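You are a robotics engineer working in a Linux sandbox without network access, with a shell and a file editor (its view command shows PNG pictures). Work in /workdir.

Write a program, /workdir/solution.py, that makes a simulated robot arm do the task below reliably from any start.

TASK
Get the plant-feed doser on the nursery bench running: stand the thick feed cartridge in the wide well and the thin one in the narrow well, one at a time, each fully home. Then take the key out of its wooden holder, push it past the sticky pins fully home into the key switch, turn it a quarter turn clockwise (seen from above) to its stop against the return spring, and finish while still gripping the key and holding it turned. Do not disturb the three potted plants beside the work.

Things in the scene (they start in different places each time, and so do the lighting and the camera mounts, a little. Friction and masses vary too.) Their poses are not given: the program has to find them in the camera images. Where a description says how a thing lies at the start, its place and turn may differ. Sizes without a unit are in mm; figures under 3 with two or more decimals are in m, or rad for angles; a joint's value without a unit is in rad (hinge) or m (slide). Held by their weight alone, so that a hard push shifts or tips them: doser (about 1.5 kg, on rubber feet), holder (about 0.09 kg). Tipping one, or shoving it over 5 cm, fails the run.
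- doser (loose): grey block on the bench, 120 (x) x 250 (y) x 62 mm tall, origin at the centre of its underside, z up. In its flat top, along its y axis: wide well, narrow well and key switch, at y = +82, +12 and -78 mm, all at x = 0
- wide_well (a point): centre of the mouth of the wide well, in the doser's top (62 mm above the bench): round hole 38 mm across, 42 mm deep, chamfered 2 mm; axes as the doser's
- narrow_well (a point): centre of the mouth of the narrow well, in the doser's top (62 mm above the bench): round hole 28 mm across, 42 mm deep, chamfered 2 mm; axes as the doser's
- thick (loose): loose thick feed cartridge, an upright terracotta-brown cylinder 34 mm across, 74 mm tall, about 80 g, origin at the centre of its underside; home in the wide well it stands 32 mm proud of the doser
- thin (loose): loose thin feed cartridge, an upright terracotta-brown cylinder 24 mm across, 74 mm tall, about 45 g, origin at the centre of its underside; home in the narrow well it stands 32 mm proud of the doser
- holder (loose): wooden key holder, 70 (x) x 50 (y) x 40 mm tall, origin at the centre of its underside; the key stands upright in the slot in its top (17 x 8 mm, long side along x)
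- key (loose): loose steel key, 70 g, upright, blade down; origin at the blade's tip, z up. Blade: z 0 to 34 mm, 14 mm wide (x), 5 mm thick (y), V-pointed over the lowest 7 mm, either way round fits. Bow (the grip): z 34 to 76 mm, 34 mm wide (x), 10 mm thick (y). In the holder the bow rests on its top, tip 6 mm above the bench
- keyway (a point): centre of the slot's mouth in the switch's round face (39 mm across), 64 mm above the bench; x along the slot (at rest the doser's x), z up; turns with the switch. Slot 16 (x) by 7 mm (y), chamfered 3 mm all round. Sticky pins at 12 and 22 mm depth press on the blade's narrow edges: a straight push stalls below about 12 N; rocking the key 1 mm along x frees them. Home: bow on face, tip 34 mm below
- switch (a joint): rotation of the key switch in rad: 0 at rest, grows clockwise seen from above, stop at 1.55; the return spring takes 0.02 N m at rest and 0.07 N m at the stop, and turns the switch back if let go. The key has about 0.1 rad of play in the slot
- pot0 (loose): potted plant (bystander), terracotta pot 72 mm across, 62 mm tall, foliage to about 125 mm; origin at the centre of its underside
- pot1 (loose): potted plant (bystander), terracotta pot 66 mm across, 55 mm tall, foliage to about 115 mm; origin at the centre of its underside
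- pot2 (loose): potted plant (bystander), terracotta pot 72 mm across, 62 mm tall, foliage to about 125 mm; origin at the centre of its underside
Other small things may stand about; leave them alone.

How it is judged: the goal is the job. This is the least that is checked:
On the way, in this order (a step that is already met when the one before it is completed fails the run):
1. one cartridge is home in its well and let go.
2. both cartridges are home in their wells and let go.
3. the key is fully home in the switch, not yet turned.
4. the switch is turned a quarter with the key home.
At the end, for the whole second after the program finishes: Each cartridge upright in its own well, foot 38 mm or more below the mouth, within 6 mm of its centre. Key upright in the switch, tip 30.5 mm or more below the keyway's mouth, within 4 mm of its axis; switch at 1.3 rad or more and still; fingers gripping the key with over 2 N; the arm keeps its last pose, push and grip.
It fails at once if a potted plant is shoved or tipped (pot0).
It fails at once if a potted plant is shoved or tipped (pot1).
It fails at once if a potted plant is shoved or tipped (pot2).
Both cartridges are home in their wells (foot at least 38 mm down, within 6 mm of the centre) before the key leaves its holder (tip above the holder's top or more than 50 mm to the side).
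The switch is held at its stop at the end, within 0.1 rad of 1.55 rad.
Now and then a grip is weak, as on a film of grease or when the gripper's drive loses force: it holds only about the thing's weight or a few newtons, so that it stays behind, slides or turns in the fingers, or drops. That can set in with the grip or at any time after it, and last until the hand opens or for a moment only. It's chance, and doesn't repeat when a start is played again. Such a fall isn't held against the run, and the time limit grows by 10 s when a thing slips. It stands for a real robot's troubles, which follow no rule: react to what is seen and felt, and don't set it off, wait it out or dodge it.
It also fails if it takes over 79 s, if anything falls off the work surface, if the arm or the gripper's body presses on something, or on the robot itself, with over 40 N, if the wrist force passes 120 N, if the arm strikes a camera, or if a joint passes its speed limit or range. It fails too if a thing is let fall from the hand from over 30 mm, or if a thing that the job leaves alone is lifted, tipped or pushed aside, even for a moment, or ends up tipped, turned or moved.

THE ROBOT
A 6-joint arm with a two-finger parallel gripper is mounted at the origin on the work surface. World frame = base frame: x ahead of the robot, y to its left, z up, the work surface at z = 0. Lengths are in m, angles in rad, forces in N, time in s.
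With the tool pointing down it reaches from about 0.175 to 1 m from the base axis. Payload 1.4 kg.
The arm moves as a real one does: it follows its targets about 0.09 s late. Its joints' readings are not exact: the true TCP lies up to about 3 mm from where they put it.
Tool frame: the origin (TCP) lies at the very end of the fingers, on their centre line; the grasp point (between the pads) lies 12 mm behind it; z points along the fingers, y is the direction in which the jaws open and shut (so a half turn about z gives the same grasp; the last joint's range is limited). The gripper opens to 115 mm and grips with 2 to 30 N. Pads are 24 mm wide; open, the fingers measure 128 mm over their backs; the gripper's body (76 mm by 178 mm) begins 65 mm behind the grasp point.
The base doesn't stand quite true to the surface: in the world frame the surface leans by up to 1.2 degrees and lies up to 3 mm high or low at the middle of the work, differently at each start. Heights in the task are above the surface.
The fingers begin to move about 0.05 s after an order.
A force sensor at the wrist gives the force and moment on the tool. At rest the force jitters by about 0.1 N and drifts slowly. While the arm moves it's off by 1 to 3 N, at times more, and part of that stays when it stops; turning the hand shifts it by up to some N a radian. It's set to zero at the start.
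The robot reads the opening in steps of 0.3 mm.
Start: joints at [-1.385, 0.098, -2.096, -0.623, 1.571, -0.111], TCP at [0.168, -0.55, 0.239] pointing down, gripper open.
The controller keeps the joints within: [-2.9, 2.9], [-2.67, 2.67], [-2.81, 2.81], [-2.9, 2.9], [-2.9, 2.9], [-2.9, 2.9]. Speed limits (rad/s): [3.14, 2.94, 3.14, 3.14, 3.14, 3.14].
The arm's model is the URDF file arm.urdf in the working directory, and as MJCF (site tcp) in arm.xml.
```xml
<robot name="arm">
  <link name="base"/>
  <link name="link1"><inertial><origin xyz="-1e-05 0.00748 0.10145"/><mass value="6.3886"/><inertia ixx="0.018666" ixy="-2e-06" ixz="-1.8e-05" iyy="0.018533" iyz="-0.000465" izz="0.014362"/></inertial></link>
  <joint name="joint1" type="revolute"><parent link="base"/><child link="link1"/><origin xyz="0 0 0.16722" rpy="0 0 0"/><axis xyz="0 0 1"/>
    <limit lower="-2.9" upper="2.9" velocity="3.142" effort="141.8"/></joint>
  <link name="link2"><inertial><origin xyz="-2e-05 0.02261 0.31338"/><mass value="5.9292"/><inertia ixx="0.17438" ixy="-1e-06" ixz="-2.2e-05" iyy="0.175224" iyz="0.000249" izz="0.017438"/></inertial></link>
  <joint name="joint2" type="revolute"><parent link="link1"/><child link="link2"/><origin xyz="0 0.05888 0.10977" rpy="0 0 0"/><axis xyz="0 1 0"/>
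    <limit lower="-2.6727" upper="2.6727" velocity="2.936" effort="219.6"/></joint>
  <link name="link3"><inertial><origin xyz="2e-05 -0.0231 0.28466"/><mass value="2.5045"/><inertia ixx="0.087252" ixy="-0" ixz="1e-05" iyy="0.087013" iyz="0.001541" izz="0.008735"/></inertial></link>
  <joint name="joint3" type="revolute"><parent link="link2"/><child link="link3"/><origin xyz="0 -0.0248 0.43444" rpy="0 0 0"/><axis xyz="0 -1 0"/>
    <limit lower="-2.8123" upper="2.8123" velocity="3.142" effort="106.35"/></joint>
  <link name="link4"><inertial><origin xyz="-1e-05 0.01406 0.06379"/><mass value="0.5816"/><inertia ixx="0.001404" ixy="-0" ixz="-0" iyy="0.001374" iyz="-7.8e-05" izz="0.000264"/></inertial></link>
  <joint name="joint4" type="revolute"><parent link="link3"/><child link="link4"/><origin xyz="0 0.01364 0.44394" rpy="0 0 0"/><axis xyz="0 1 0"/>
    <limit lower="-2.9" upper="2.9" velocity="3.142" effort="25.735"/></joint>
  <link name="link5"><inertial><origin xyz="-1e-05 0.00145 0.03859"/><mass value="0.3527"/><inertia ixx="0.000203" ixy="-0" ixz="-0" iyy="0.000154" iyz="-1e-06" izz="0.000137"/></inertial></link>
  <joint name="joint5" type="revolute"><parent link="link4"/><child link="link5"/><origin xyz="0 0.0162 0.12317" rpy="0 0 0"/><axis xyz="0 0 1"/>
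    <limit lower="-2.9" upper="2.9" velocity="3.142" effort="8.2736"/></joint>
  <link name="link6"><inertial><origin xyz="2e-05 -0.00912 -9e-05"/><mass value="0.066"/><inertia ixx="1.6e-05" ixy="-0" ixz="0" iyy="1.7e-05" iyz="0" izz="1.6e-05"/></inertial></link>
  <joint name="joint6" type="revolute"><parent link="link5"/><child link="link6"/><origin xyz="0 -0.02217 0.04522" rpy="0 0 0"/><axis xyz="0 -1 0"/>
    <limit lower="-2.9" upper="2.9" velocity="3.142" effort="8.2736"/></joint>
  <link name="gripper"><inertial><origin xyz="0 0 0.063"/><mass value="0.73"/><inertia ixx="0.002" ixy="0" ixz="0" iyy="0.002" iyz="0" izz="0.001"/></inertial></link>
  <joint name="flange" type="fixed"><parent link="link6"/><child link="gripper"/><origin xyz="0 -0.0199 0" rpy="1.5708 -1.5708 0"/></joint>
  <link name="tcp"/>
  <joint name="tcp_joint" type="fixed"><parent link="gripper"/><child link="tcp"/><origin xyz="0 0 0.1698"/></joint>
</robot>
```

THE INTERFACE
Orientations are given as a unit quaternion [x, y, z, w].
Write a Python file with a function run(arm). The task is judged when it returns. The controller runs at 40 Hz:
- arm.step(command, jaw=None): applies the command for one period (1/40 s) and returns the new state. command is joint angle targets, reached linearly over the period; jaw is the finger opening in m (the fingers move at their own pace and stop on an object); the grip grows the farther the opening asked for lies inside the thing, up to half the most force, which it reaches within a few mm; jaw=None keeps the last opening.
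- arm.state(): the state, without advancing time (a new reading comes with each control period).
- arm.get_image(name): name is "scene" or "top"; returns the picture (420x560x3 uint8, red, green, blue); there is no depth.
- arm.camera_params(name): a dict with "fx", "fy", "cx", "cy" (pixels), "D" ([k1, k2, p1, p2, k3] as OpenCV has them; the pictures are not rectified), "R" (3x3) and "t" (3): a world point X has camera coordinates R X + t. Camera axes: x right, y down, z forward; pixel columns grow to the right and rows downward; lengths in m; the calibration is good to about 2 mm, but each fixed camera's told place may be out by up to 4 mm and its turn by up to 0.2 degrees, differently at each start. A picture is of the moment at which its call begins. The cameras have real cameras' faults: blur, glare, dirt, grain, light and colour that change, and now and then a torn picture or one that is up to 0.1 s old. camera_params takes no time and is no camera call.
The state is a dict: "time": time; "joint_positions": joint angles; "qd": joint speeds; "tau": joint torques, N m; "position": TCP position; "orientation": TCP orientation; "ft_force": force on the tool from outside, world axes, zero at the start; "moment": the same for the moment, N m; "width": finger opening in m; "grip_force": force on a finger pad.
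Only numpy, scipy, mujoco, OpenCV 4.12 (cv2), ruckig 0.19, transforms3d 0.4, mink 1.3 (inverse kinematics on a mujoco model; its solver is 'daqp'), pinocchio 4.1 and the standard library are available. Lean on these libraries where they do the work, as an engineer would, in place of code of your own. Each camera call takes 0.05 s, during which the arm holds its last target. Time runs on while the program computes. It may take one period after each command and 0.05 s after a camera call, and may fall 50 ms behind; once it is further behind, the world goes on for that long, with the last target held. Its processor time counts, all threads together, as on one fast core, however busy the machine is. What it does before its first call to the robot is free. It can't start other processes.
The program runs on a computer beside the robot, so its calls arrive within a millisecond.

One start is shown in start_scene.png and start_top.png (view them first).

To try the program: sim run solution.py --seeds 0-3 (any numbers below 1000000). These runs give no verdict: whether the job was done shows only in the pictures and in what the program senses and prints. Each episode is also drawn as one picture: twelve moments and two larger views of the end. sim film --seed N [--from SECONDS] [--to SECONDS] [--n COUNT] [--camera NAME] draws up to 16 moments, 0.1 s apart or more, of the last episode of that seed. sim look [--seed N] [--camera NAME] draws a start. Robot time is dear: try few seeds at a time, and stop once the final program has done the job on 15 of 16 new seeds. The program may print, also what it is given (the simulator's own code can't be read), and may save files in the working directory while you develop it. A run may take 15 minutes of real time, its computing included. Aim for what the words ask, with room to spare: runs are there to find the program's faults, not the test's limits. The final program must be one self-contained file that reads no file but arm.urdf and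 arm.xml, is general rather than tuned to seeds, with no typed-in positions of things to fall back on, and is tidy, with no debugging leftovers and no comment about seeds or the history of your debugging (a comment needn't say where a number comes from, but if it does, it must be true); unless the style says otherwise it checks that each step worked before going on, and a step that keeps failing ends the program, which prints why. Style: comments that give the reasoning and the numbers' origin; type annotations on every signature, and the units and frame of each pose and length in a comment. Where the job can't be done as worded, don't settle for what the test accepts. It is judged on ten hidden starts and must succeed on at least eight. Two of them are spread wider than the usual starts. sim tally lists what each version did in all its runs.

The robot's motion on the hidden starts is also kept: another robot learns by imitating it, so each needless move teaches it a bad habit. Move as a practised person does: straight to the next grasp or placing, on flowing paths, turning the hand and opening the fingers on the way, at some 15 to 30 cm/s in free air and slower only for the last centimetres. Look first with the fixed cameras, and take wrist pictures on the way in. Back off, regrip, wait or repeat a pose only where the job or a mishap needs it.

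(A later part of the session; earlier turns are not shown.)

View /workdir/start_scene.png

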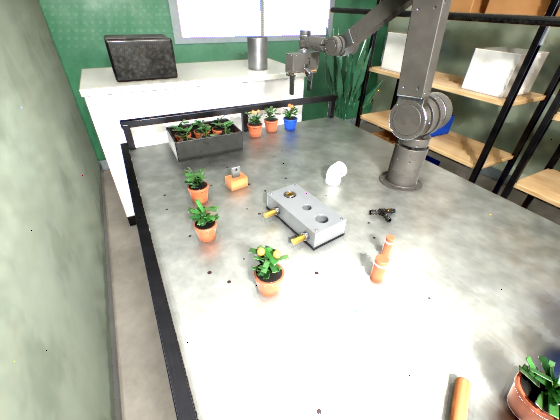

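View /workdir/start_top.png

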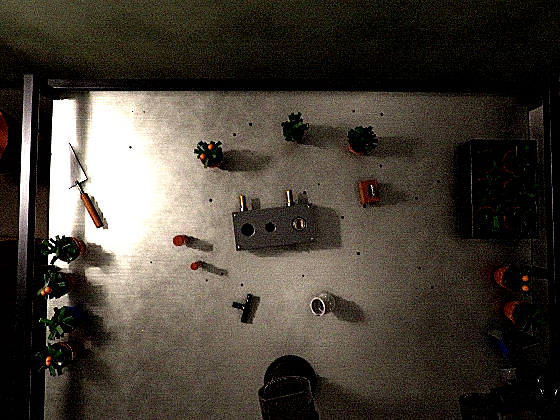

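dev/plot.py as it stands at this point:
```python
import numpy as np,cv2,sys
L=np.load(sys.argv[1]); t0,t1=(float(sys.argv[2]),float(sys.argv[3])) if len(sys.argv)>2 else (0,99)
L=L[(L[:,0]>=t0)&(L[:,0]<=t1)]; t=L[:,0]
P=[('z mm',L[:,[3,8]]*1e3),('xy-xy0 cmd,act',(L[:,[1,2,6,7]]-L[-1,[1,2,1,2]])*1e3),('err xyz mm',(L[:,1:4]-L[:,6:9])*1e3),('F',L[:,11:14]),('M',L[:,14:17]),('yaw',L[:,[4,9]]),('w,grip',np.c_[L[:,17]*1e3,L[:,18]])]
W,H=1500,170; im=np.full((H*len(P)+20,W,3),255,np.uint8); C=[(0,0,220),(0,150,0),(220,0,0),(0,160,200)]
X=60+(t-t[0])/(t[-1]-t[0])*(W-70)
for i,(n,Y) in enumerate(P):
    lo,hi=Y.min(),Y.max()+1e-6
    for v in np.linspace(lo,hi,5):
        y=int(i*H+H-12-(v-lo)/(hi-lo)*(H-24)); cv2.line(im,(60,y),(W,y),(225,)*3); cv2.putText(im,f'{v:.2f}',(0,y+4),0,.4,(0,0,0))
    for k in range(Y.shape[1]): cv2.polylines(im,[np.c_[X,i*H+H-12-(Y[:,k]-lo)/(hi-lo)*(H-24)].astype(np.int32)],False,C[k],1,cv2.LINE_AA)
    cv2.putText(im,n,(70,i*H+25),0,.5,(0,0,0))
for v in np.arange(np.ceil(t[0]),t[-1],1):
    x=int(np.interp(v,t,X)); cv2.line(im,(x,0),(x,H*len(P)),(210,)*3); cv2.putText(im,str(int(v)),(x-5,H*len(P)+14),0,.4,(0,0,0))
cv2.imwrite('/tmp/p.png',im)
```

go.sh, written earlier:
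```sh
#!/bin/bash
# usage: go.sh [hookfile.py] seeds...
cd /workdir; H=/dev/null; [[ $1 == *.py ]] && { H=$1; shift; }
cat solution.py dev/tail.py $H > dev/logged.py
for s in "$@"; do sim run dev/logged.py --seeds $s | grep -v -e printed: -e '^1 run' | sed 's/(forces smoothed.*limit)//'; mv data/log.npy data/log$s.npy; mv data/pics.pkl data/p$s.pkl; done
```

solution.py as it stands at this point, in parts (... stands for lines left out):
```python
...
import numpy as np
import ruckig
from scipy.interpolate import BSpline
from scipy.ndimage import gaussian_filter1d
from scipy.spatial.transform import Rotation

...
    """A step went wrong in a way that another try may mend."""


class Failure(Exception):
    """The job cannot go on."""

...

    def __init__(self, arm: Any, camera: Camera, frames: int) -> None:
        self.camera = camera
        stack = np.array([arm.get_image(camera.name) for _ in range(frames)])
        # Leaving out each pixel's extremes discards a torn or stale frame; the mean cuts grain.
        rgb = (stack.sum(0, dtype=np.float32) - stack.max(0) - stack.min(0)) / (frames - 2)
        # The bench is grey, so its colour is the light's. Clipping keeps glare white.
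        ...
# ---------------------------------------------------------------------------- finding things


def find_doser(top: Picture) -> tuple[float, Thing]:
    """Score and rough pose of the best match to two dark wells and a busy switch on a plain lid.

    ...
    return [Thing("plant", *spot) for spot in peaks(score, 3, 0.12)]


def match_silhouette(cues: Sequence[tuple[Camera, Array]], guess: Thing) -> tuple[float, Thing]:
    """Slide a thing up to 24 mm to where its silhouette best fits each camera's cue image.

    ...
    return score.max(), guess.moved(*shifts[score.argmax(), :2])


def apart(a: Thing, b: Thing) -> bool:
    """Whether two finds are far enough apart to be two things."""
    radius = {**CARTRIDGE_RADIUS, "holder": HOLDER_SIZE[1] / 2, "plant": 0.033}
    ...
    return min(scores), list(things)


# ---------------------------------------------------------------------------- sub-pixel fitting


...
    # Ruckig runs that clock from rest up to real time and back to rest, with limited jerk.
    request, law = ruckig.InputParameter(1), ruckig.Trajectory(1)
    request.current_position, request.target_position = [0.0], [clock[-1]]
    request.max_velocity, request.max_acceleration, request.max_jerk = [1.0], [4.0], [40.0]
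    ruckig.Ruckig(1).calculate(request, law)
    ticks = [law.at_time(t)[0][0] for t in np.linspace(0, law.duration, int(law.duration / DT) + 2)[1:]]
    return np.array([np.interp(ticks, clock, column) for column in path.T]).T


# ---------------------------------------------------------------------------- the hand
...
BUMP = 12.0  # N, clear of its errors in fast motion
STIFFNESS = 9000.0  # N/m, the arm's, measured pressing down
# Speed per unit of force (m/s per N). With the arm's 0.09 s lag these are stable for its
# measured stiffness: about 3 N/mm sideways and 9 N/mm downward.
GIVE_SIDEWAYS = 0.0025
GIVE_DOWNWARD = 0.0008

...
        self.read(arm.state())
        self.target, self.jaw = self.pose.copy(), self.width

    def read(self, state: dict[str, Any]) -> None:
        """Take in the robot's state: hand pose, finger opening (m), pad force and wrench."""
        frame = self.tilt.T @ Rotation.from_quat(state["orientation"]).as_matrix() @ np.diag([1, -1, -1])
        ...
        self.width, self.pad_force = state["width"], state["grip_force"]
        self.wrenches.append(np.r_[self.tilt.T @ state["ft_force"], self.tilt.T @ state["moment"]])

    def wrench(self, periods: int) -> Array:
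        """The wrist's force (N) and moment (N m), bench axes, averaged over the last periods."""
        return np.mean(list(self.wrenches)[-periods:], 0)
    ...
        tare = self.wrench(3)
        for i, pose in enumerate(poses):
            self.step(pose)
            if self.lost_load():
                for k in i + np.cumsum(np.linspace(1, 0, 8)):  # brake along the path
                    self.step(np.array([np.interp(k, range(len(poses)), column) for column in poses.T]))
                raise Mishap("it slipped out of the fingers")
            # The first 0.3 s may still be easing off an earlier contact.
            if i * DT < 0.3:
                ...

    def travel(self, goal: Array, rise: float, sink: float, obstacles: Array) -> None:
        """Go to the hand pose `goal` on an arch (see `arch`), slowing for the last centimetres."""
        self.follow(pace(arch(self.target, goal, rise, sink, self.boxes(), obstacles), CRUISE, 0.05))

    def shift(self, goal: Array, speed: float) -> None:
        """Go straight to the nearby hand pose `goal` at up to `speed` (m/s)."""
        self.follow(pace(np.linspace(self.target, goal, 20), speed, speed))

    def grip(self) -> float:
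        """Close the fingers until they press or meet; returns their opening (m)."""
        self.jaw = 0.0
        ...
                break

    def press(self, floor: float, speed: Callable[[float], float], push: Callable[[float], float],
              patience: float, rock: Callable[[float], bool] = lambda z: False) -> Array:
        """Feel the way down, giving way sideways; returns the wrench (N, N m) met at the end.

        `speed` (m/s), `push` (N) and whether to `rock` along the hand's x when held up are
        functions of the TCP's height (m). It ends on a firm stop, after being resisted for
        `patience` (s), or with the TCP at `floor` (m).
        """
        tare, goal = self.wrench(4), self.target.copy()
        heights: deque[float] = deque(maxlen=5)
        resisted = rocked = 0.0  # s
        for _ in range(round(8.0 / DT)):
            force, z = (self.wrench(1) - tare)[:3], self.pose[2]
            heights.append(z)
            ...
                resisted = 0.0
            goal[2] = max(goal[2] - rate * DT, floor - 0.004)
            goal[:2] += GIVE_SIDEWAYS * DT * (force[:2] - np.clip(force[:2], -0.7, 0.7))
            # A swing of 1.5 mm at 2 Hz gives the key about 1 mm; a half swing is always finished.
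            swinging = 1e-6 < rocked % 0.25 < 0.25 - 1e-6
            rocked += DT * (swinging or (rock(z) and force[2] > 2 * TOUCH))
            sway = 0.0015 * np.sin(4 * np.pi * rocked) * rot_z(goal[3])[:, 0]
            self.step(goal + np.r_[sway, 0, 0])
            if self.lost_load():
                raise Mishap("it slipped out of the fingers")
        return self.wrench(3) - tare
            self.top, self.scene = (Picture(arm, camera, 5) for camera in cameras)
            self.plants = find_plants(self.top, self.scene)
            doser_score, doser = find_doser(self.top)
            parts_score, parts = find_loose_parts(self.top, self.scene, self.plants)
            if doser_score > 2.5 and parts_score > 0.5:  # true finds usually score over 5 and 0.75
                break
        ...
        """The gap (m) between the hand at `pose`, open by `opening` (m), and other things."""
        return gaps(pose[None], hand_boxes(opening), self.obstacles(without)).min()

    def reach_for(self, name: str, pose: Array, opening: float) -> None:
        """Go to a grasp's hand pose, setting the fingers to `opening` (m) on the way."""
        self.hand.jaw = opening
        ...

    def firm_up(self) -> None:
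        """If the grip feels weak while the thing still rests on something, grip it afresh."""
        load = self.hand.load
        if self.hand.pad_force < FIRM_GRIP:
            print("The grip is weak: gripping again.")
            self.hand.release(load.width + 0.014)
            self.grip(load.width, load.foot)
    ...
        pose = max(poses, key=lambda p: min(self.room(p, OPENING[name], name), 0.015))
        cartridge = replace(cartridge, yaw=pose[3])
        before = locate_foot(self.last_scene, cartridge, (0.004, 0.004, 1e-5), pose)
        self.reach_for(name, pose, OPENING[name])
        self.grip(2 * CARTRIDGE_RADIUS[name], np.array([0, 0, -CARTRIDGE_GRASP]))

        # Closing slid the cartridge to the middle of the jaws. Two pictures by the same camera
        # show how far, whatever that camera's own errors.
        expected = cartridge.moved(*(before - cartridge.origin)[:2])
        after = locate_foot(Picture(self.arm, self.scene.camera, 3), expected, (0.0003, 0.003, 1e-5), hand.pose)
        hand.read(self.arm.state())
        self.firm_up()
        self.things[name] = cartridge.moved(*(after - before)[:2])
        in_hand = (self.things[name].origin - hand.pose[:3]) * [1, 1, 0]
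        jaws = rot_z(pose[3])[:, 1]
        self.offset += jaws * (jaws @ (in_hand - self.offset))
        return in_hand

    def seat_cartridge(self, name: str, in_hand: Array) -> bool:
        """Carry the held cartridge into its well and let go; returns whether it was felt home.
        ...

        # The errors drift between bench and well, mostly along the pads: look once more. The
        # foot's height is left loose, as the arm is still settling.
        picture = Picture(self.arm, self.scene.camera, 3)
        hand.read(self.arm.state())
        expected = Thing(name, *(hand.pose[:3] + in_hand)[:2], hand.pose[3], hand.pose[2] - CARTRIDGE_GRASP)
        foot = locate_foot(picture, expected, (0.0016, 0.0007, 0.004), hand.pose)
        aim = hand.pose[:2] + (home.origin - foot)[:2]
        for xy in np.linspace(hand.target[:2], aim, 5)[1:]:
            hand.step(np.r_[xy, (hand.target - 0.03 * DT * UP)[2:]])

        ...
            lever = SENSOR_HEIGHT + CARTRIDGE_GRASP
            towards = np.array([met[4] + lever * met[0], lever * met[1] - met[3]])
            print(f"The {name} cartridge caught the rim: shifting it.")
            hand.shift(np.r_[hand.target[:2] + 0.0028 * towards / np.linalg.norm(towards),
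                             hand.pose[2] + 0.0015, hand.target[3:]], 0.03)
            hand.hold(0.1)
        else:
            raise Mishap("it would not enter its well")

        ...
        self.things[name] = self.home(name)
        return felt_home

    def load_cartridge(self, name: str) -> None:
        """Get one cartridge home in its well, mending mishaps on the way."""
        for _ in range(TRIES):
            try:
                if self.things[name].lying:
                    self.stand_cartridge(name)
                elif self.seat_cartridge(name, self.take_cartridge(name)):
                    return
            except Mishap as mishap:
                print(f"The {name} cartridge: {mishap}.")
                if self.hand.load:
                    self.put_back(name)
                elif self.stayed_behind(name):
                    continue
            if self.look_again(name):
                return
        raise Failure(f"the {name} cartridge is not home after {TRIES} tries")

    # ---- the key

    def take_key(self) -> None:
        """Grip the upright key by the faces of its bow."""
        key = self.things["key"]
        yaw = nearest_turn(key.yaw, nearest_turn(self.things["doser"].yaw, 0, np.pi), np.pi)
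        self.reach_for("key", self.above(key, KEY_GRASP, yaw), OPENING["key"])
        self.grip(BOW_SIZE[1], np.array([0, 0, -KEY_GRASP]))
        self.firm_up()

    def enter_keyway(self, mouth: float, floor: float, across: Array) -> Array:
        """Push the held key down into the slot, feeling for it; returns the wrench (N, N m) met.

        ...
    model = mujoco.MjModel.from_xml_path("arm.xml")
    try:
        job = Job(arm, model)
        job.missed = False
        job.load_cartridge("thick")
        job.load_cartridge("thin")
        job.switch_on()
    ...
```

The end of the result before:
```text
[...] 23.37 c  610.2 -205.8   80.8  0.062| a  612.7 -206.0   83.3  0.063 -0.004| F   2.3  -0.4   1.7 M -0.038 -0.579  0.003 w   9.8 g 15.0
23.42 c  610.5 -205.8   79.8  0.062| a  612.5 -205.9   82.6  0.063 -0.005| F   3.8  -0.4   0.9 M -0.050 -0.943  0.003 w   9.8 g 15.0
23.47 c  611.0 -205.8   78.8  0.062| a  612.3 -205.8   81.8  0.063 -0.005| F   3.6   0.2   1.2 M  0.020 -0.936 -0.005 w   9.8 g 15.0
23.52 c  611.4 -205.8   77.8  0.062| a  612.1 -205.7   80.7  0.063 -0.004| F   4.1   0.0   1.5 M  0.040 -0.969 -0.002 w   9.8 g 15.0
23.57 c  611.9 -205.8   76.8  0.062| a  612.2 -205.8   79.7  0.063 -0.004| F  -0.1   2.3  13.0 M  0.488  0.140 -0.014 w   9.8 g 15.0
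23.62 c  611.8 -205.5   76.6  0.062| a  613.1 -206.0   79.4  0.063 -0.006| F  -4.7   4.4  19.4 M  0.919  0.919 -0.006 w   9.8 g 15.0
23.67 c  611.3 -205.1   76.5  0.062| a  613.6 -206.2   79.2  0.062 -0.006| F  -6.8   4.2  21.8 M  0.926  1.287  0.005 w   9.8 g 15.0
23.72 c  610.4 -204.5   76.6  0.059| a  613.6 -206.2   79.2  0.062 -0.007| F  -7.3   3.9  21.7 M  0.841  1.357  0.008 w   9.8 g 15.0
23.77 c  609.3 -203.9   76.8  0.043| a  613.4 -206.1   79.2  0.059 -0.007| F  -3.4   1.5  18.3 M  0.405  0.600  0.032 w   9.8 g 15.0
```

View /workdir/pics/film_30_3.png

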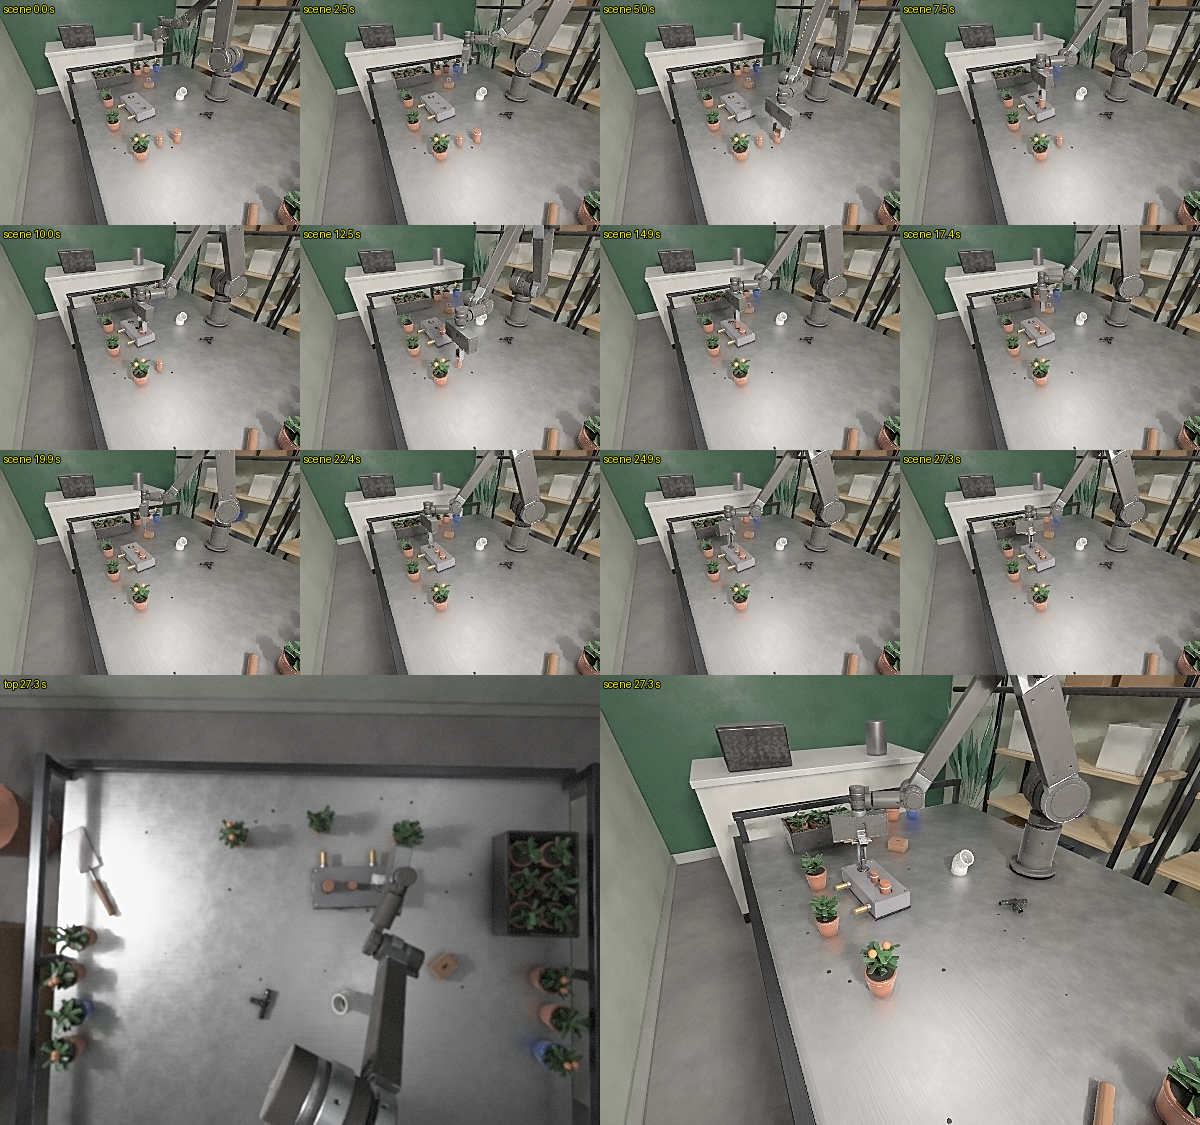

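```bash
cd /workdir; python - <<'E'
s=open('solution.py').read()
def rep(a,b,n=1):
    global s
    assert s.count(a)>=1,a
    if n==1: assert s.count(a)==1,a
    s=s.replace(a,b)
def between(a,b,new):
    global s
    i=s.index(a); j=s.index(b,i); s=s[:i]+new+s[j:]

rep('from scipy.ndimage import gaussian_filter1d','from scipy.ndimage import gaussian_filter1d, uniform_filter1d')
rep('''class Failure(Exception):''','''class Slip(Mishap):
    """What the hand held has left the fingers."""


class Failure(Exception):''')
rep('raise Mishap("it slipped out of the fingers")','raise Slip("it slipped out of the fingers")',2)
rep('''        stack = np.array([arm.get_image(camera.name) for _ in range(frames)])
''','''        states, images = zip(*[(arm.state(), arm.get_image(camera.name)) for _ in range(frames)])
        self.state, stack = states[frames // 2], np.array(images)  # the robot's state midway
''')
between('def apart(','# ---------------------------------------------------------------------------- sub-pixel','''def best_match(cues: Sequence[tuple[Camera, Array]], guesses: Sequence[Thing]) -> Match:
    """The best of `match_silhouette` over several guesses."""
    return max((match_silhouette(cues, guess) for guess in guesses), key=lambda match: match[0])


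def apart(a: Thing, b: Thing) -> bool:
    """Whether two finds are far enough apart to be two things."""
    radius = {**CARTRIDGE_RADIUS, "holder": HOLDER_SIZE[1] / 2, "plant": 0.033}
    return np.hypot(a.x - b.x, a.y - b.y) > radius[a.name] + radius[b.name]


def find_red_things(top: Picture, scene: Picture, names: Sequence[str], known: Sequence[Thing],
                    guesses: Callable[[str, Array], list[Thing]]) -> tuple[float, list[Thing]]:
    """The lowest score, and the rough poses, of cartridges or the holder among other red things.

    `guesses` lists the ways in which a named thing may rest at an (x, y) (m).
    """
    above, side = (np.maximum(blur(plan, 0.009) - np.median(plan), 0) for plan in
                   (top.camera.plan(top.red, 0.05), scene.camera.plan(scene.red, 0.03)))
    # The side view may be blocked by a plant, so it can strengthen a spot but not veto it.
    spots = [spot for spot in peaks(blur(above * (side + 0.1), 0.004), 16, 0.05)
             if all(apart(Thing("thin", *spot), other) for other in known)]
    cues = [(top.camera, top.red), (scene.camera, scene.red)]
    shortlists = []
    for name in names:
        matches = [best_match(cues, guesses(name, spot)) for spot in spots]
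        matches = [match for match in matches if all(apart(match[1], other) for other in known)]
        shortlists.append(sorted(matches, key=lambda match: -match[0])[:5])
    choices = [choice for choice in itertools.product(*shortlists)
               if all(apart(a[1], b[1]) for a, b in itertools.combinations(choice, 2))]
    if not choices:
        return 0.0, []
    scores, things = zip(*max(choices, key=lambda choice: sum(match[0] for match in choice)))
    return min(scores), list(things)


def standing_guesses(name: str, spot: Array) -> list[Thing]:
    """The ways in which a cartridge or the holder can stand on the bench at (x, y) (m)."""
    return [Thing(name, *spot, np.radians(yaw)) for yaw in (range(-90, 90, 12) if name == "holder" else [0])]


def top_end_first(pictures: Sequence[Picture], cartridge: Thing) -> Thing:
    """Turn a lying cartridge's frame so that x points to its top, the end with the white band."""
    radius = CARTRIDGE_RADIUS[cartridge.name]
    back = [[[sign * x, y, 1.9 * radius] for x in np.linspace(0.014, 0.028, 8) for y in (-0.004, 0, 0.004)]
            for sign in (1, -1)]
    ahead, behind = sum(sample(p.red, p.camera.project(cartridge.place(back))).mean(1) for p in pictures)
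    return cartridge if ahead < behind else cartridge.moved(0, 0, np.pi)


''')
rep('def find_doser(top: Picture) -> tuple[float, Thing]:','Match = tuple[float, Thing]  # a score and the pose that earned it\n\n\ndef find_doser(top: Picture) -> Match:')
rep('guess: Thing) -> tuple[float, Thing]:','guess: Thing) -> Match:')
rep('parts_score, parts = find_loose_parts(self.top, self.scene, self.plants)','''parts_score, parts = find_red_things(self.top, self.scene, ("thick", "thin", "holder"),
                                                 self.plants, standing_guesses)''')
rep('''[1.0], [4.0], [40.0]''','''[1.0], [8.0], [120.0]''')
rep('''    return np.array([np.interp(ticks, clock, column) for column in path.T]).T
''','''    poses = np.array([np.interp(ticks, clock, column) for column in path.T]).T
    # The arm rings at about 2.3 Hz; a running mean over 0.3 s takes most of that out of the path.
    poses = uniform_filter1d(np.vstack([[path[0]] * 6, poses, [path[-1]] * 6]), 13, axis=0, mode="nearest")
    # Skip the creep at either end, which would only be waiting.
    under_way = np.all([np.abs(poses - end).max(1) > 0.0003 for end in (path[0], path[-1])], 0)
    return np.vstack([poses[under_way], path[-1]])
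''')
rep('''# measured stiffness: about 3 N/mm sideways and 9 N/mm downward.
GIVE_SIDEWAYS = 0.0025''','''# measured stiffness: up to 7 N/mm sideways and about 9 N/mm downward.
GIVE_SIDEWAYS = 0.0011''')
between('    def read(self','    def wrench(','''    def pose_in(self, state: dict[str, Any]) -> Array:
        """The hand pose in one of the robot's states."""
        frame = self.tilt.T @ Rotation.from_quat(state["orientation"]).as_matrix() @ np.diag([1, -1, -1])
        yaw, lean, _ = Rotation.from_matrix(frame).as_euler("ZYX")
        position = self.tilt.T @ (state["position"] - self.origin)
        return np.r_[position, nearest_turn(yaw, self.target[3], 2 * np.pi), lean]

    def read(self, state: dict[str, Any]) -> None:
        """Take in the robot's state: hand pose, finger opening (m), pad force (N) and wrench."""
        self.pose, self.width, self.pad_force = self.pose_in(state), state["width"], state["grip_force"]
        self.wrenches.append(np.r_[self.tilt.T @ state["ft_force"], self.tilt.T @ state["moment"]])

''')
rep('''        self.follow(pace(arch(self.target, goal, rise, sink, self.boxes(), obstacles), CRUISE, 0.05))''',
'''        # With the hand leaning, the wrist joints must turn faster than the hand does.
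        speed = CRUISE if max(goal[4], self.target[4]) < 0.5 else 0.7 * CRUISE
        self.follow(pace(arch(self.target, goal, rise, sink, self.boxes(), obstacles), speed, 0.06))''')
rep('''              patience: float, rock: Callable[[float], bool] = lambda z: False) -> Array:''','''              patience: float, rock: Callable[[float], Array] = lambda z: np.zeros(3)) -> Array:''')
rep('''        `speed` (m/s), `push` (N) and whether to `rock` along the hand's x when held up are
        functions of the TCP's height (m). It ends on a firm stop, after being resisted for
        `patience` (s), or with the TCP at `floor` (m).''','''        `speed` (m/s), `push` (N) and `rock`, the swing (m, bench frame) to use when held up, are
        functions of the TCP's height (m). It ends on a firm stop, after being resisted for
        `patience` (s), or with the TCP at `floor` (m).''')
between('            # A swing of 1.5 mm','            if self.lost_load():','''            # Rocking is at 2 Hz: a half swing takes 10 periods, and is always finished.
            if phase % 10 == 0:
                swing = rock(z) * (force[2] > 2 * TOUCH)
            phase += bool(swing.any())
            self.step(goal + np.r_[swing * np.sin(np.pi * phase / 10), 0, 0])
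''')
rep('        resisted = rocked = 0.0  # s\n','        resisted, phase, swing = 0.0, 0, np.zeros(3)  # s, periods, m\n')
rep('''        after = locate_foot(Picture(self.arm, self.scene.camera, 3), expected, (0.0003, 0.003, 1e-5), hand.pose)
        hand.read(self.arm.state())
        self.firm_up()
        self.things[name] = cartridge.moved(*(after - before)[:2])
        in_hand = (self.things[name].origin - hand.pose[:3]) * [1, 1, 0]
''','''        picture = Picture(self.arm, self.scene.camera, 3)
        after = locate_foot(picture, expected, (0.0003, 0.003, 1e-5), pose)
        self.things[name] = cartridge.moved(*(after - before)[:2])
        in_hand = (self.things[name].origin - hand.pose_in(picture.state)[:3]) * [1, 1, 0]
''')
rep('''        self.offset += jaws * (jaws @ (in_hand - self.offset))
''','''        self.offset += jaws * (jaws @ (in_hand - self.offset))
        self.firm_up()
''')
rep('''        load = self.hand.load
        if self.hand.pad_force''','''        load = self.hand.load
        self.hand.read(self.arm.state())
        if self.hand.pad_force''')
between('        hand.read(self.arm.state())\n        expected = Thing','        for xy in np.linspace','''        pose = hand.pose_in(picture.state)
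        expected = Thing(name, *(pose[:3] + in_hand)[:2], pose[3], pose[2] - CARTRIDGE_GRASP)
        aim = (pose[:3] + home.origin - locate_foot(picture, expected, (0.0016, 0.0007, 0.004), pose))[:2]
''')
between('    def load_cartridge(','    # ---- the key','''    def load_cartridge(self, name: str) -> None:
        """Get one cartridge home in its well, mending mishaps on the way."""
        for _ in range(TRIES):
            try:
                if self.things[name].lying:
                    self.stand_cartridge(name)
                elif self.seat_cartridge(name, self.take_cartridge(name)):
                    return
            except Mishap as mishap:
                if self.settle(name, mishap):
                    continue
            self.find_cartridges_again(name)
            if self.things[name] == self.home(name):
                return
        raise Failure(f"the {name} cartridge is not home after {TRIES} tries")

''')
between('    def enter_keyway(','def run(','''    def enter_keyway(self, mouth: float, depth: float) -> Array:
        """Push the held key down into the slot, feeling for it; returns the wrench (N, N m) met.

        With the tip at the slot's mouth the TCP is at height `mouth` (m). The key is pushed no
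        deeper than `depth` (m).
        """
        hand = self.hand
        along, across, _ = rot_z(self.things["doser"].yaw).T
        entered = 0.009  # m, the depth at which the chamfer is surely passed

        def speed(z: float) -> float:
            """Slow (m/s) through the mouth and onto the face."""
            return np.interp(mouth - z, [0.004, 0.008, 0.026, 0.032], [0.022, 0.035, 0.035, 0.02])

        def push(z: float) -> float:
            """Gentle (N) until the tip is in, then well over the 12 N that the pins can hold."""
            return 6.0 if mouth - z < entered else 20.0

        def rock(z: float) -> Array:
            """Along the slot (m) while among the pins; the arm's give leaves the key about 1 mm."""
            return 0.0015 * along * (entered < mouth - z < BLADE_LENGTH - 0.005)

        # The V-point finds the slot lengthwise. Across it the chamfer catches 4 mm either way,
        # and on the flat face beyond that nothing tells the side, so both are tried in turn.
        for side_step in (0.0, 0.0035, -0.007, 0.0105, -0.014):
            if side_step:
                print("The key missed the slot: shifting it.")
                hand.step_aside(side_step * across[:2])
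            met = hand.press(mouth - depth, speed, push, 3.0, rock)
            if mouth - hand.pose[2] > entered:
                return met
        raise Mishap("it would not enter the keyway")

    def insert_key(self) -> bool:
        """Push the held key down the keyway, carrying it there first if need be; True if home."""
        hand, home = self.hand, self.home("key")
        mouth = SWITCH_TOP + KEY_GRASP  # m, the TCP's height with the tip at the mouth
        in_switch = np.hypot(*(self.things["key"].origin - home.origin)[:2]) < 0.01
        if not in_switch:
            goal = self.above(home, BLADE_LENGTH + KEY_GRASP + HOVER, nearest_turn(home.yaw, 0, np.pi))
            hand.travel(goal, BLADE_LENGTH + 0.006, 0.010, self.obstacles("key"))
        met = self.enter_keyway(mouth, BLADE_LENGTH + 0.007)
        # Nothing but the switch's face stops 15 N. The depth must agree too, unless the key was
        # gripped in the switch, at a depth that was not known.
        if met[2] > 15.0 and (in_switch or mouth - hand.pose[2] > BLADE_LENGTH - 0.005):
            return True
        print("The key was not felt to go home: gripping again.")
        return False

    def turn_key(self) -> bool:
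        """Turn the key clockwise to the switch's stop; if it isn't held there, turn it back."""
        hand = self.hand
        start, goal = hand.target[3], hand.target.copy()
        lever = SENSOR_HEIGHT + KEY_GRASP - BLADE_LENGTH / 2  # m, from the sensor to mid-blade
        rate = 0.0  # rad/s
        for _ in range(round(5.0 / DT)):
            wrench, turned = hand.wrench(2), start - goal[3]
            # The spring takes 0.07 N m at most, so twice that and more is the stop.
            if wrench[5] > 0.16 or turned > SWITCH_STOP + 0.5:
                break
            rate = min(rate + 4.0 * DT, np.interp(turned, [1.2, 1.6], [1.2, 0.4]))
            goal[3] -= rate * DT
            # The key is never quite on the hand's axis, so the hand must give way sideways. The
            # moment tells that force, since the force reading itself shifts as the hand turns.
            goal[:2] += GIVE_SIDEWAYS * DT * np.array([-wrench[4], wrench[3]]) / lever
            goal[2] += 0.3 * GIVE_DOWNWARD * DT * (wrench[2] - 8.0)  # 8 N keep the key home
            hand.step(goal)
        hand.hold(0.3)
        turned, torque = start - hand.pose[3], hand.wrench(4)[5]
        # The hand turns further than the switch, by the key's play and the give of the pads.
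        if SWITCH_STOP - 0.05 < turned < SWITCH_STOP + 0.45 and torque > 0.12 and hand.pad_force > FIRM_GRIP:
            print(f"Done: the key is held at the stop (hand turned {turned:.2f} rad, {torque:.2f} N m).")
            return True
        print(f"The key is not held firmly at the stop ({turned:.2f} rad, {torque:.2f} N m): gripping again.")
        hand.shift(np.r_[hand.target[:3], start, 0.0], 0.2)
        return False

    def leave_key_in_switch(self) -> None:
        """Let go of the key, which stands in the slot somewhere between the first pin and home."""
        hand = self.hand
        axis = hand.pose[:3] + self.offset + Rotation.from_euler("ZY", hand.pose[3:]).apply(hand.load.foot)
        hand.release(hand.load.width + 0.02)
        # Gripped as if it stood 14 mm proud, the fingers get enough of the bow in either case.
        self.things["key"] = replace(self.home("key"), x=axis[0], y=axis[1], z=SWITCH_TOP - BLADE_LENGTH + 0.014)

    def switch_on(self) -> None:
        """Get the key home and turned, mending mishaps on the way."""
        for _ in range(TRIES):
            try:
                if self.things["key"].lying:
                    self.stand_key_in_switch()
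                self.take_key()
                if self.insert_key() and self.turn_key():
                    return
                self.leave_key_in_switch()
            except Mishap as mishap:
                if not self.settle("key", mishap):
                    self.find_key_again()
        raise Failure(f"the key is not home and turned after {TRIES} tries")

    # ---- mending mishaps

    def settle(self, name: str, mishap: Mishap) -> bool:
        """Free the hand after a mishap; returns whether the thing can be gripped again unseen."""
        print(f"Trouble with the {name if name == 'key' else name + ' cartridge'}: {mishap}.")
        hand, thing = self.hand, self.things[name]
        if hand.load:
            self.put_down(name, thing if not thing.lying else self.first_seen[name])
            return False
        # What slips out before the hand has left its place is still standing there.
        away = hand.pose[:3] + self.offset - thing.origin
        return isinstance(mishap, Slip) and not thing.lying and np.hypot(*away[:2]) < 0.025 and away[2] < 0.13

    def put_down(self, name: str, place: Thing, yaw: float | None = None) -> None:
        """Stand the held thing at `place` and let go; `yaw` (rad) is the hand's, if not the place's."""
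        hand = self.hand
        lean = 0.0 if not hand.load.foot[0] else STAND_LEAN
        yaw = nearest_turn(place.yaw, hand.target[3], np.pi) if yaw is None else yaw
        foot = Rotation.from_euler("ZY", [yaw, lean]).apply(hand.load.foot)
        down = np.r_[place.origin - self.offset - foot, yaw, lean]
        hover = HOVER + (BLADE_LENGTH if name == "key" else 0.005)
        hand.travel(down + hover * UP, 0.05, 0.01, self.obstacles(name))
        hand.press(down[2] - 0.01, lambda z: 0.025, lambda z: 4.0, patience=0.3)
        hand.release(hand.load.width + 0.024)
        self.things[name] = place

    def step_back_and_look(self) -> tuple[Picture, Picture]:
        """Draw the hand in towards the base, out of both cameras' way; returns their pictures."""
        hand = self.hand
        bearing = np.arctan2(hand.target[1], hand.target[0])
        goal = np.r_[0.27 * np.cos(bearing), 0.27 * np.sin(bearing), 0.20, bearing, 0.0]
        hand.travel(goal, 0.03, 0.0, self.obstacles())
        top, self.last_scene = Picture(self.arm, self.top.camera, 5), Picture(self.arm, self.scene.camera, 5)
        return top, self.last_scene

    def resting_guesses(self, name: str, spot: Array) -> list[Thing]:
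        """The ways in which a dropped thing may rest at (x, y) (m): lying, standing or sunk."""
        doser = self.things["doser"]
        inside = np.abs((np.r_[spot, 0] - doser.origin) @ rot_z(doser.yaw))[:2] < np.array(DOSER_SIZE[:2]) / 2
        z = DOSER_TOP if inside.all() else 0.0
        if name == "key":
            return [Thing(name, *spot, np.radians(yaw), z, True) for yaw in range(0, 360, 10)]
        lying = [Thing(name, *spot, np.radians(yaw), z, True) for yaw in range(0, 180, 15)]
        return lying + [Thing(name, *spot, 0.0, foot) for foot in {z, max(z - WELL_DEPTH, 0.0)}]

    def find_cartridges_again(self, name: str) -> None:
        """Look afresh for this cartridge and, as it may have been knocked, the one still to come."""
        pictures = self.step_back_and_look()
        names = ["thick", "thin"] if name == "thick" else ["thin"]
        known = [*self.plants, *(self.things[other] for other in ("holder", "thick") if other not in names)]
        score, found = find_red_things(*pictures, names, known, self.resting_guesses)
        if score < 0.5:
            raise Failure("a cartridge is lost from sight")
        for thing in found:
            home = self.home(thing.name)
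            if np.linalg.norm(thing.origin - home.origin) < 0.01:
                self.things[thing.name] = home
            else:
                thing = refine(pictures, thing)
                self.things[thing.name] = top_end_first(pictures, thing) if thing.lying else thing

    def find_key_again(self) -> None:
        """Look afresh for the key. Steel is as grey as the bench, so look for what has changed."""
        lost_at = self.hand.pose[:2]
        pictures = self.step_back_and_look()
        cues = [(now.camera, now.change_since(then)) for now, then in zip(pictures, (self.top, self.scene))]
        plan = blur(self.top.camera.plan(cues[0][1], 0.02), 0.010) * (np.linalg.norm(GRID - lost_at, axis=2) < 0.25)
        others = [self.things[name].origin[:2] for name in ("thick", "thin", "holder")]
        spots = [spot for spot in peaks(plan, 8, 0.05) if np.linalg.norm(others - spot, axis=1).min() > 0.03]
        in_switch = replace(self.home("key"), z=SWITCH_TOP - BLADE_LENGTH + 0.014)
        score, key = best_match(cues, [in_switch] + [g for spot in spots for g in self.resting_guesses("key", spot)])
        print("DBG", score, key)
        if score < 0.4:  # nothing new lies about, so it is back in its holder
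            key = self.first_seen["key"]
        self.things["key"] = key if key.lying or score < 0.4 else in_switch

    def take_lying(self, name: str) -> None:
        """Grip a lying thing across its width near its top end, with the hand at TAKE_LEAN."""
        hand, thing = self.hand, self.things[name]
        if name == "key":
            width, length, axis_height = BOW_SIZE[0], KEY_LENGTH, BOW_SIZE[1] / 2
        else:
            width, length, axis_height = 2 * CARTRIDGE_RADIUS[name], CARTRIDGE_LENGTH, CARTRIDGE_RADIUS[name]
        from_foot = length - 0.020
        tcp = thing.place([from_foot - length / 2, 0, max(axis_height - 0.006, 0.002)]) - self.offset
        # The hand's x points to the foot, which later keeps its bracket on top. Where the last
        # joint can't reach that (it stands at 0 for the yaw `neutral`), the jaws turn the thing.
        neutral = np.arctan2(tcp[1], tcp[0]) - 0.064 / np.hypot(*tcp[:2])  # the arm's plane is 64 mm aside
        yaw = np.clip(nearest_turn(thing.yaw + np.pi, neutral, 2 * np.pi), neutral - 2.8, neutral + 2.8)
        pose = np.r_[tcp, yaw, TAKE_LEAN]
        if self.room(pose, width + 0.014, name) < 0.001:
            raise Failure(f"there is no room for the hand round the fallen {name}")
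        opening = width + (0.028 if self.room(pose, width + 0.028, name) > 0.003 else 0.014)
        self.reach_for(name, pose + HOVER * UP, opening)
        if hand.press(pose[2], lambda z: 0.02, lambda z: 3.0, patience=0.2)[2] > TOUCH:
            hand.step(np.r_[hand.target[:2], hand.pose[2] + 0.0005, hand.target[3:]])  # just off the ground
        hand.hold(0.15)
        self.grip(width, Rotation.from_euler("Y", -TAKE_LEAN).apply([from_foot, 0, thing.z + axis_height - hand.pose[2]]))
        self.firm_up()

    def stand_cartridge(self, name: str) -> None:
        """Pick up a lying cartridge and stand it on the bench, at or beyond its first place."""
        first = self.first_seen[name]
        outward = (first.origin - self.things["doser"].origin)[:2]
        options = []
        for distance, side in itertools.product((0.0, 0.04, 0.08, 0.12), (1, -1)):
            place = first.moved(*(distance * outward / np.linalg.norm(outward)))
            # Leaning sideways, as seen from the base, keeps the wrist well above the bench.
            options.append((place, np.arctan2(place.y, place.x) + side * np.pi / 2))
        place, yaw = max(options, key=lambda option: min(0.03, self.room(
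            np.r_[option[0].origin + [0, 0, CARTRIDGE_GRASP], option[1], STAND_LEAN], OPENING[name], name)))
        self.take_lying(name)
        self.put_down(name, place, yaw)

    def stand_key_in_switch(self) -> None:
        """Pick up the lying key by its bow's edges and start it in the keyway, to be gripped anew."""
        hand, home = self.hand, self.home("key")
        self.take_lying("key")
        yaw = nearest_turn(home.yaw - np.pi / 2, hand.target[3] if abs(home.yaw) > 1.5 else 0.0, 2 * np.pi)
        tip = Rotation.from_euler("ZY", [yaw, STAND_LEAN]).apply(hand.load.foot)
        mouth = np.r_[home.origin + [0, 0, BLADE_LENGTH] - self.offset - tip, yaw, STAND_LEAN]
        hand.travel(mouth + 1.5 * HOVER * UP, 0.05, 0.01, self.obstacles("key"))
        hand.hold(0.2)
        self.enter_keyway(mouth[2], 0.020)
        self.leave_key_in_switch()


''')
rep('''            hand.shift(np.r_[hand.target[:2] + 0.0028 * towards / np.linalg.norm(towards),
                             hand.pose[2] + 0.0015, hand.target[3:]], 0.03)
            hand.hold(0.1)
''','''            hand.step_aside(0.0028 * towards / np.linalg.norm(towards))
''')
rep('''    def grip(self) -> float:''','''    def step_aside(self, move: Array) -> None:
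        """Take the weight off what the load stands on, and move by (x, y) (m) to try again."""
        self.step(np.r_[self.target[:2], self.pose[2] + 0.001, self.target[3:]])
        self.shift(self.target + np.r_[move, 0.001, 0, 0], 0.04)
        self.hold(0.15)

    def grip(self) -> float:''')
rep("        job.missed = False\n","")
rep("hand.target[3] if abs(home.yaw) > 1.5 else 0.0","0.0")
rep("def reach_for(self, name: str, pose","def reach_for(self, pose")
rep("self.reach_for(name, ","self.reach_for(",2)
rep('self.reach_for("key", ',"self.reach_for(")
open('solution.py','w').write(s)
E
dev/go.sh 6 14; python dev/plot.py data/log14.npy
```

View /tmp/p.png

```text
seed 6: ran (24.87 s, 0.34 s of it while the program computed)
  peaks : {'wrist_N': 27.04, 'joint_speed': 0.37}
    [8.94] press z 72.6 dxy [-0.2 -0. ] F [-4.9 -1.4 15.4] maxlat 6.0 maxFz 15.1
    [14.34] press z 72.4 dxy [-0.2  0. ] F [-3.4  0.5 14.2] maxlat 3.5 maxFz 14.3
    [21.12] press z 78.2 dxy [ 1.4 -0. ] F [-8.8  0.7 27.3] maxlat 9.3 maxFz 26.9
    [23.57] Done: the key is held at the stop (hand turned 1.79 rad, 0.30 N m).
seed 6 drawn, picture: /workdir/pics/film_32_6.png
seed 14: ran (25.9 s, 0.3 s of it while the program computed)
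  peaks : {'wrist_N': 25.26, 'joint_speed': 0.38}
    [8.97] press z 71.3 dxy [0. 0.] F [ 0.5 -0.2  3.8] maxlat 0.9 maxFz 3.1
    [16.07] press z 72.6 dxy [-0.2  0. ] F [-4.1  1.2 16.5] maxlat 4.8 maxFz 17.0
    [22.18] press z 77.6 dxy [-1.2  0.3] F [-6.9  4.5 23.7] maxlat 9.0 maxFz 24.2
    [24.60] Done: the key is held at the stop (hand turned 1.78 rad, 0.28 N m).
seed 14 drawn, picture: /workdir/pics/film_33_14.png
```

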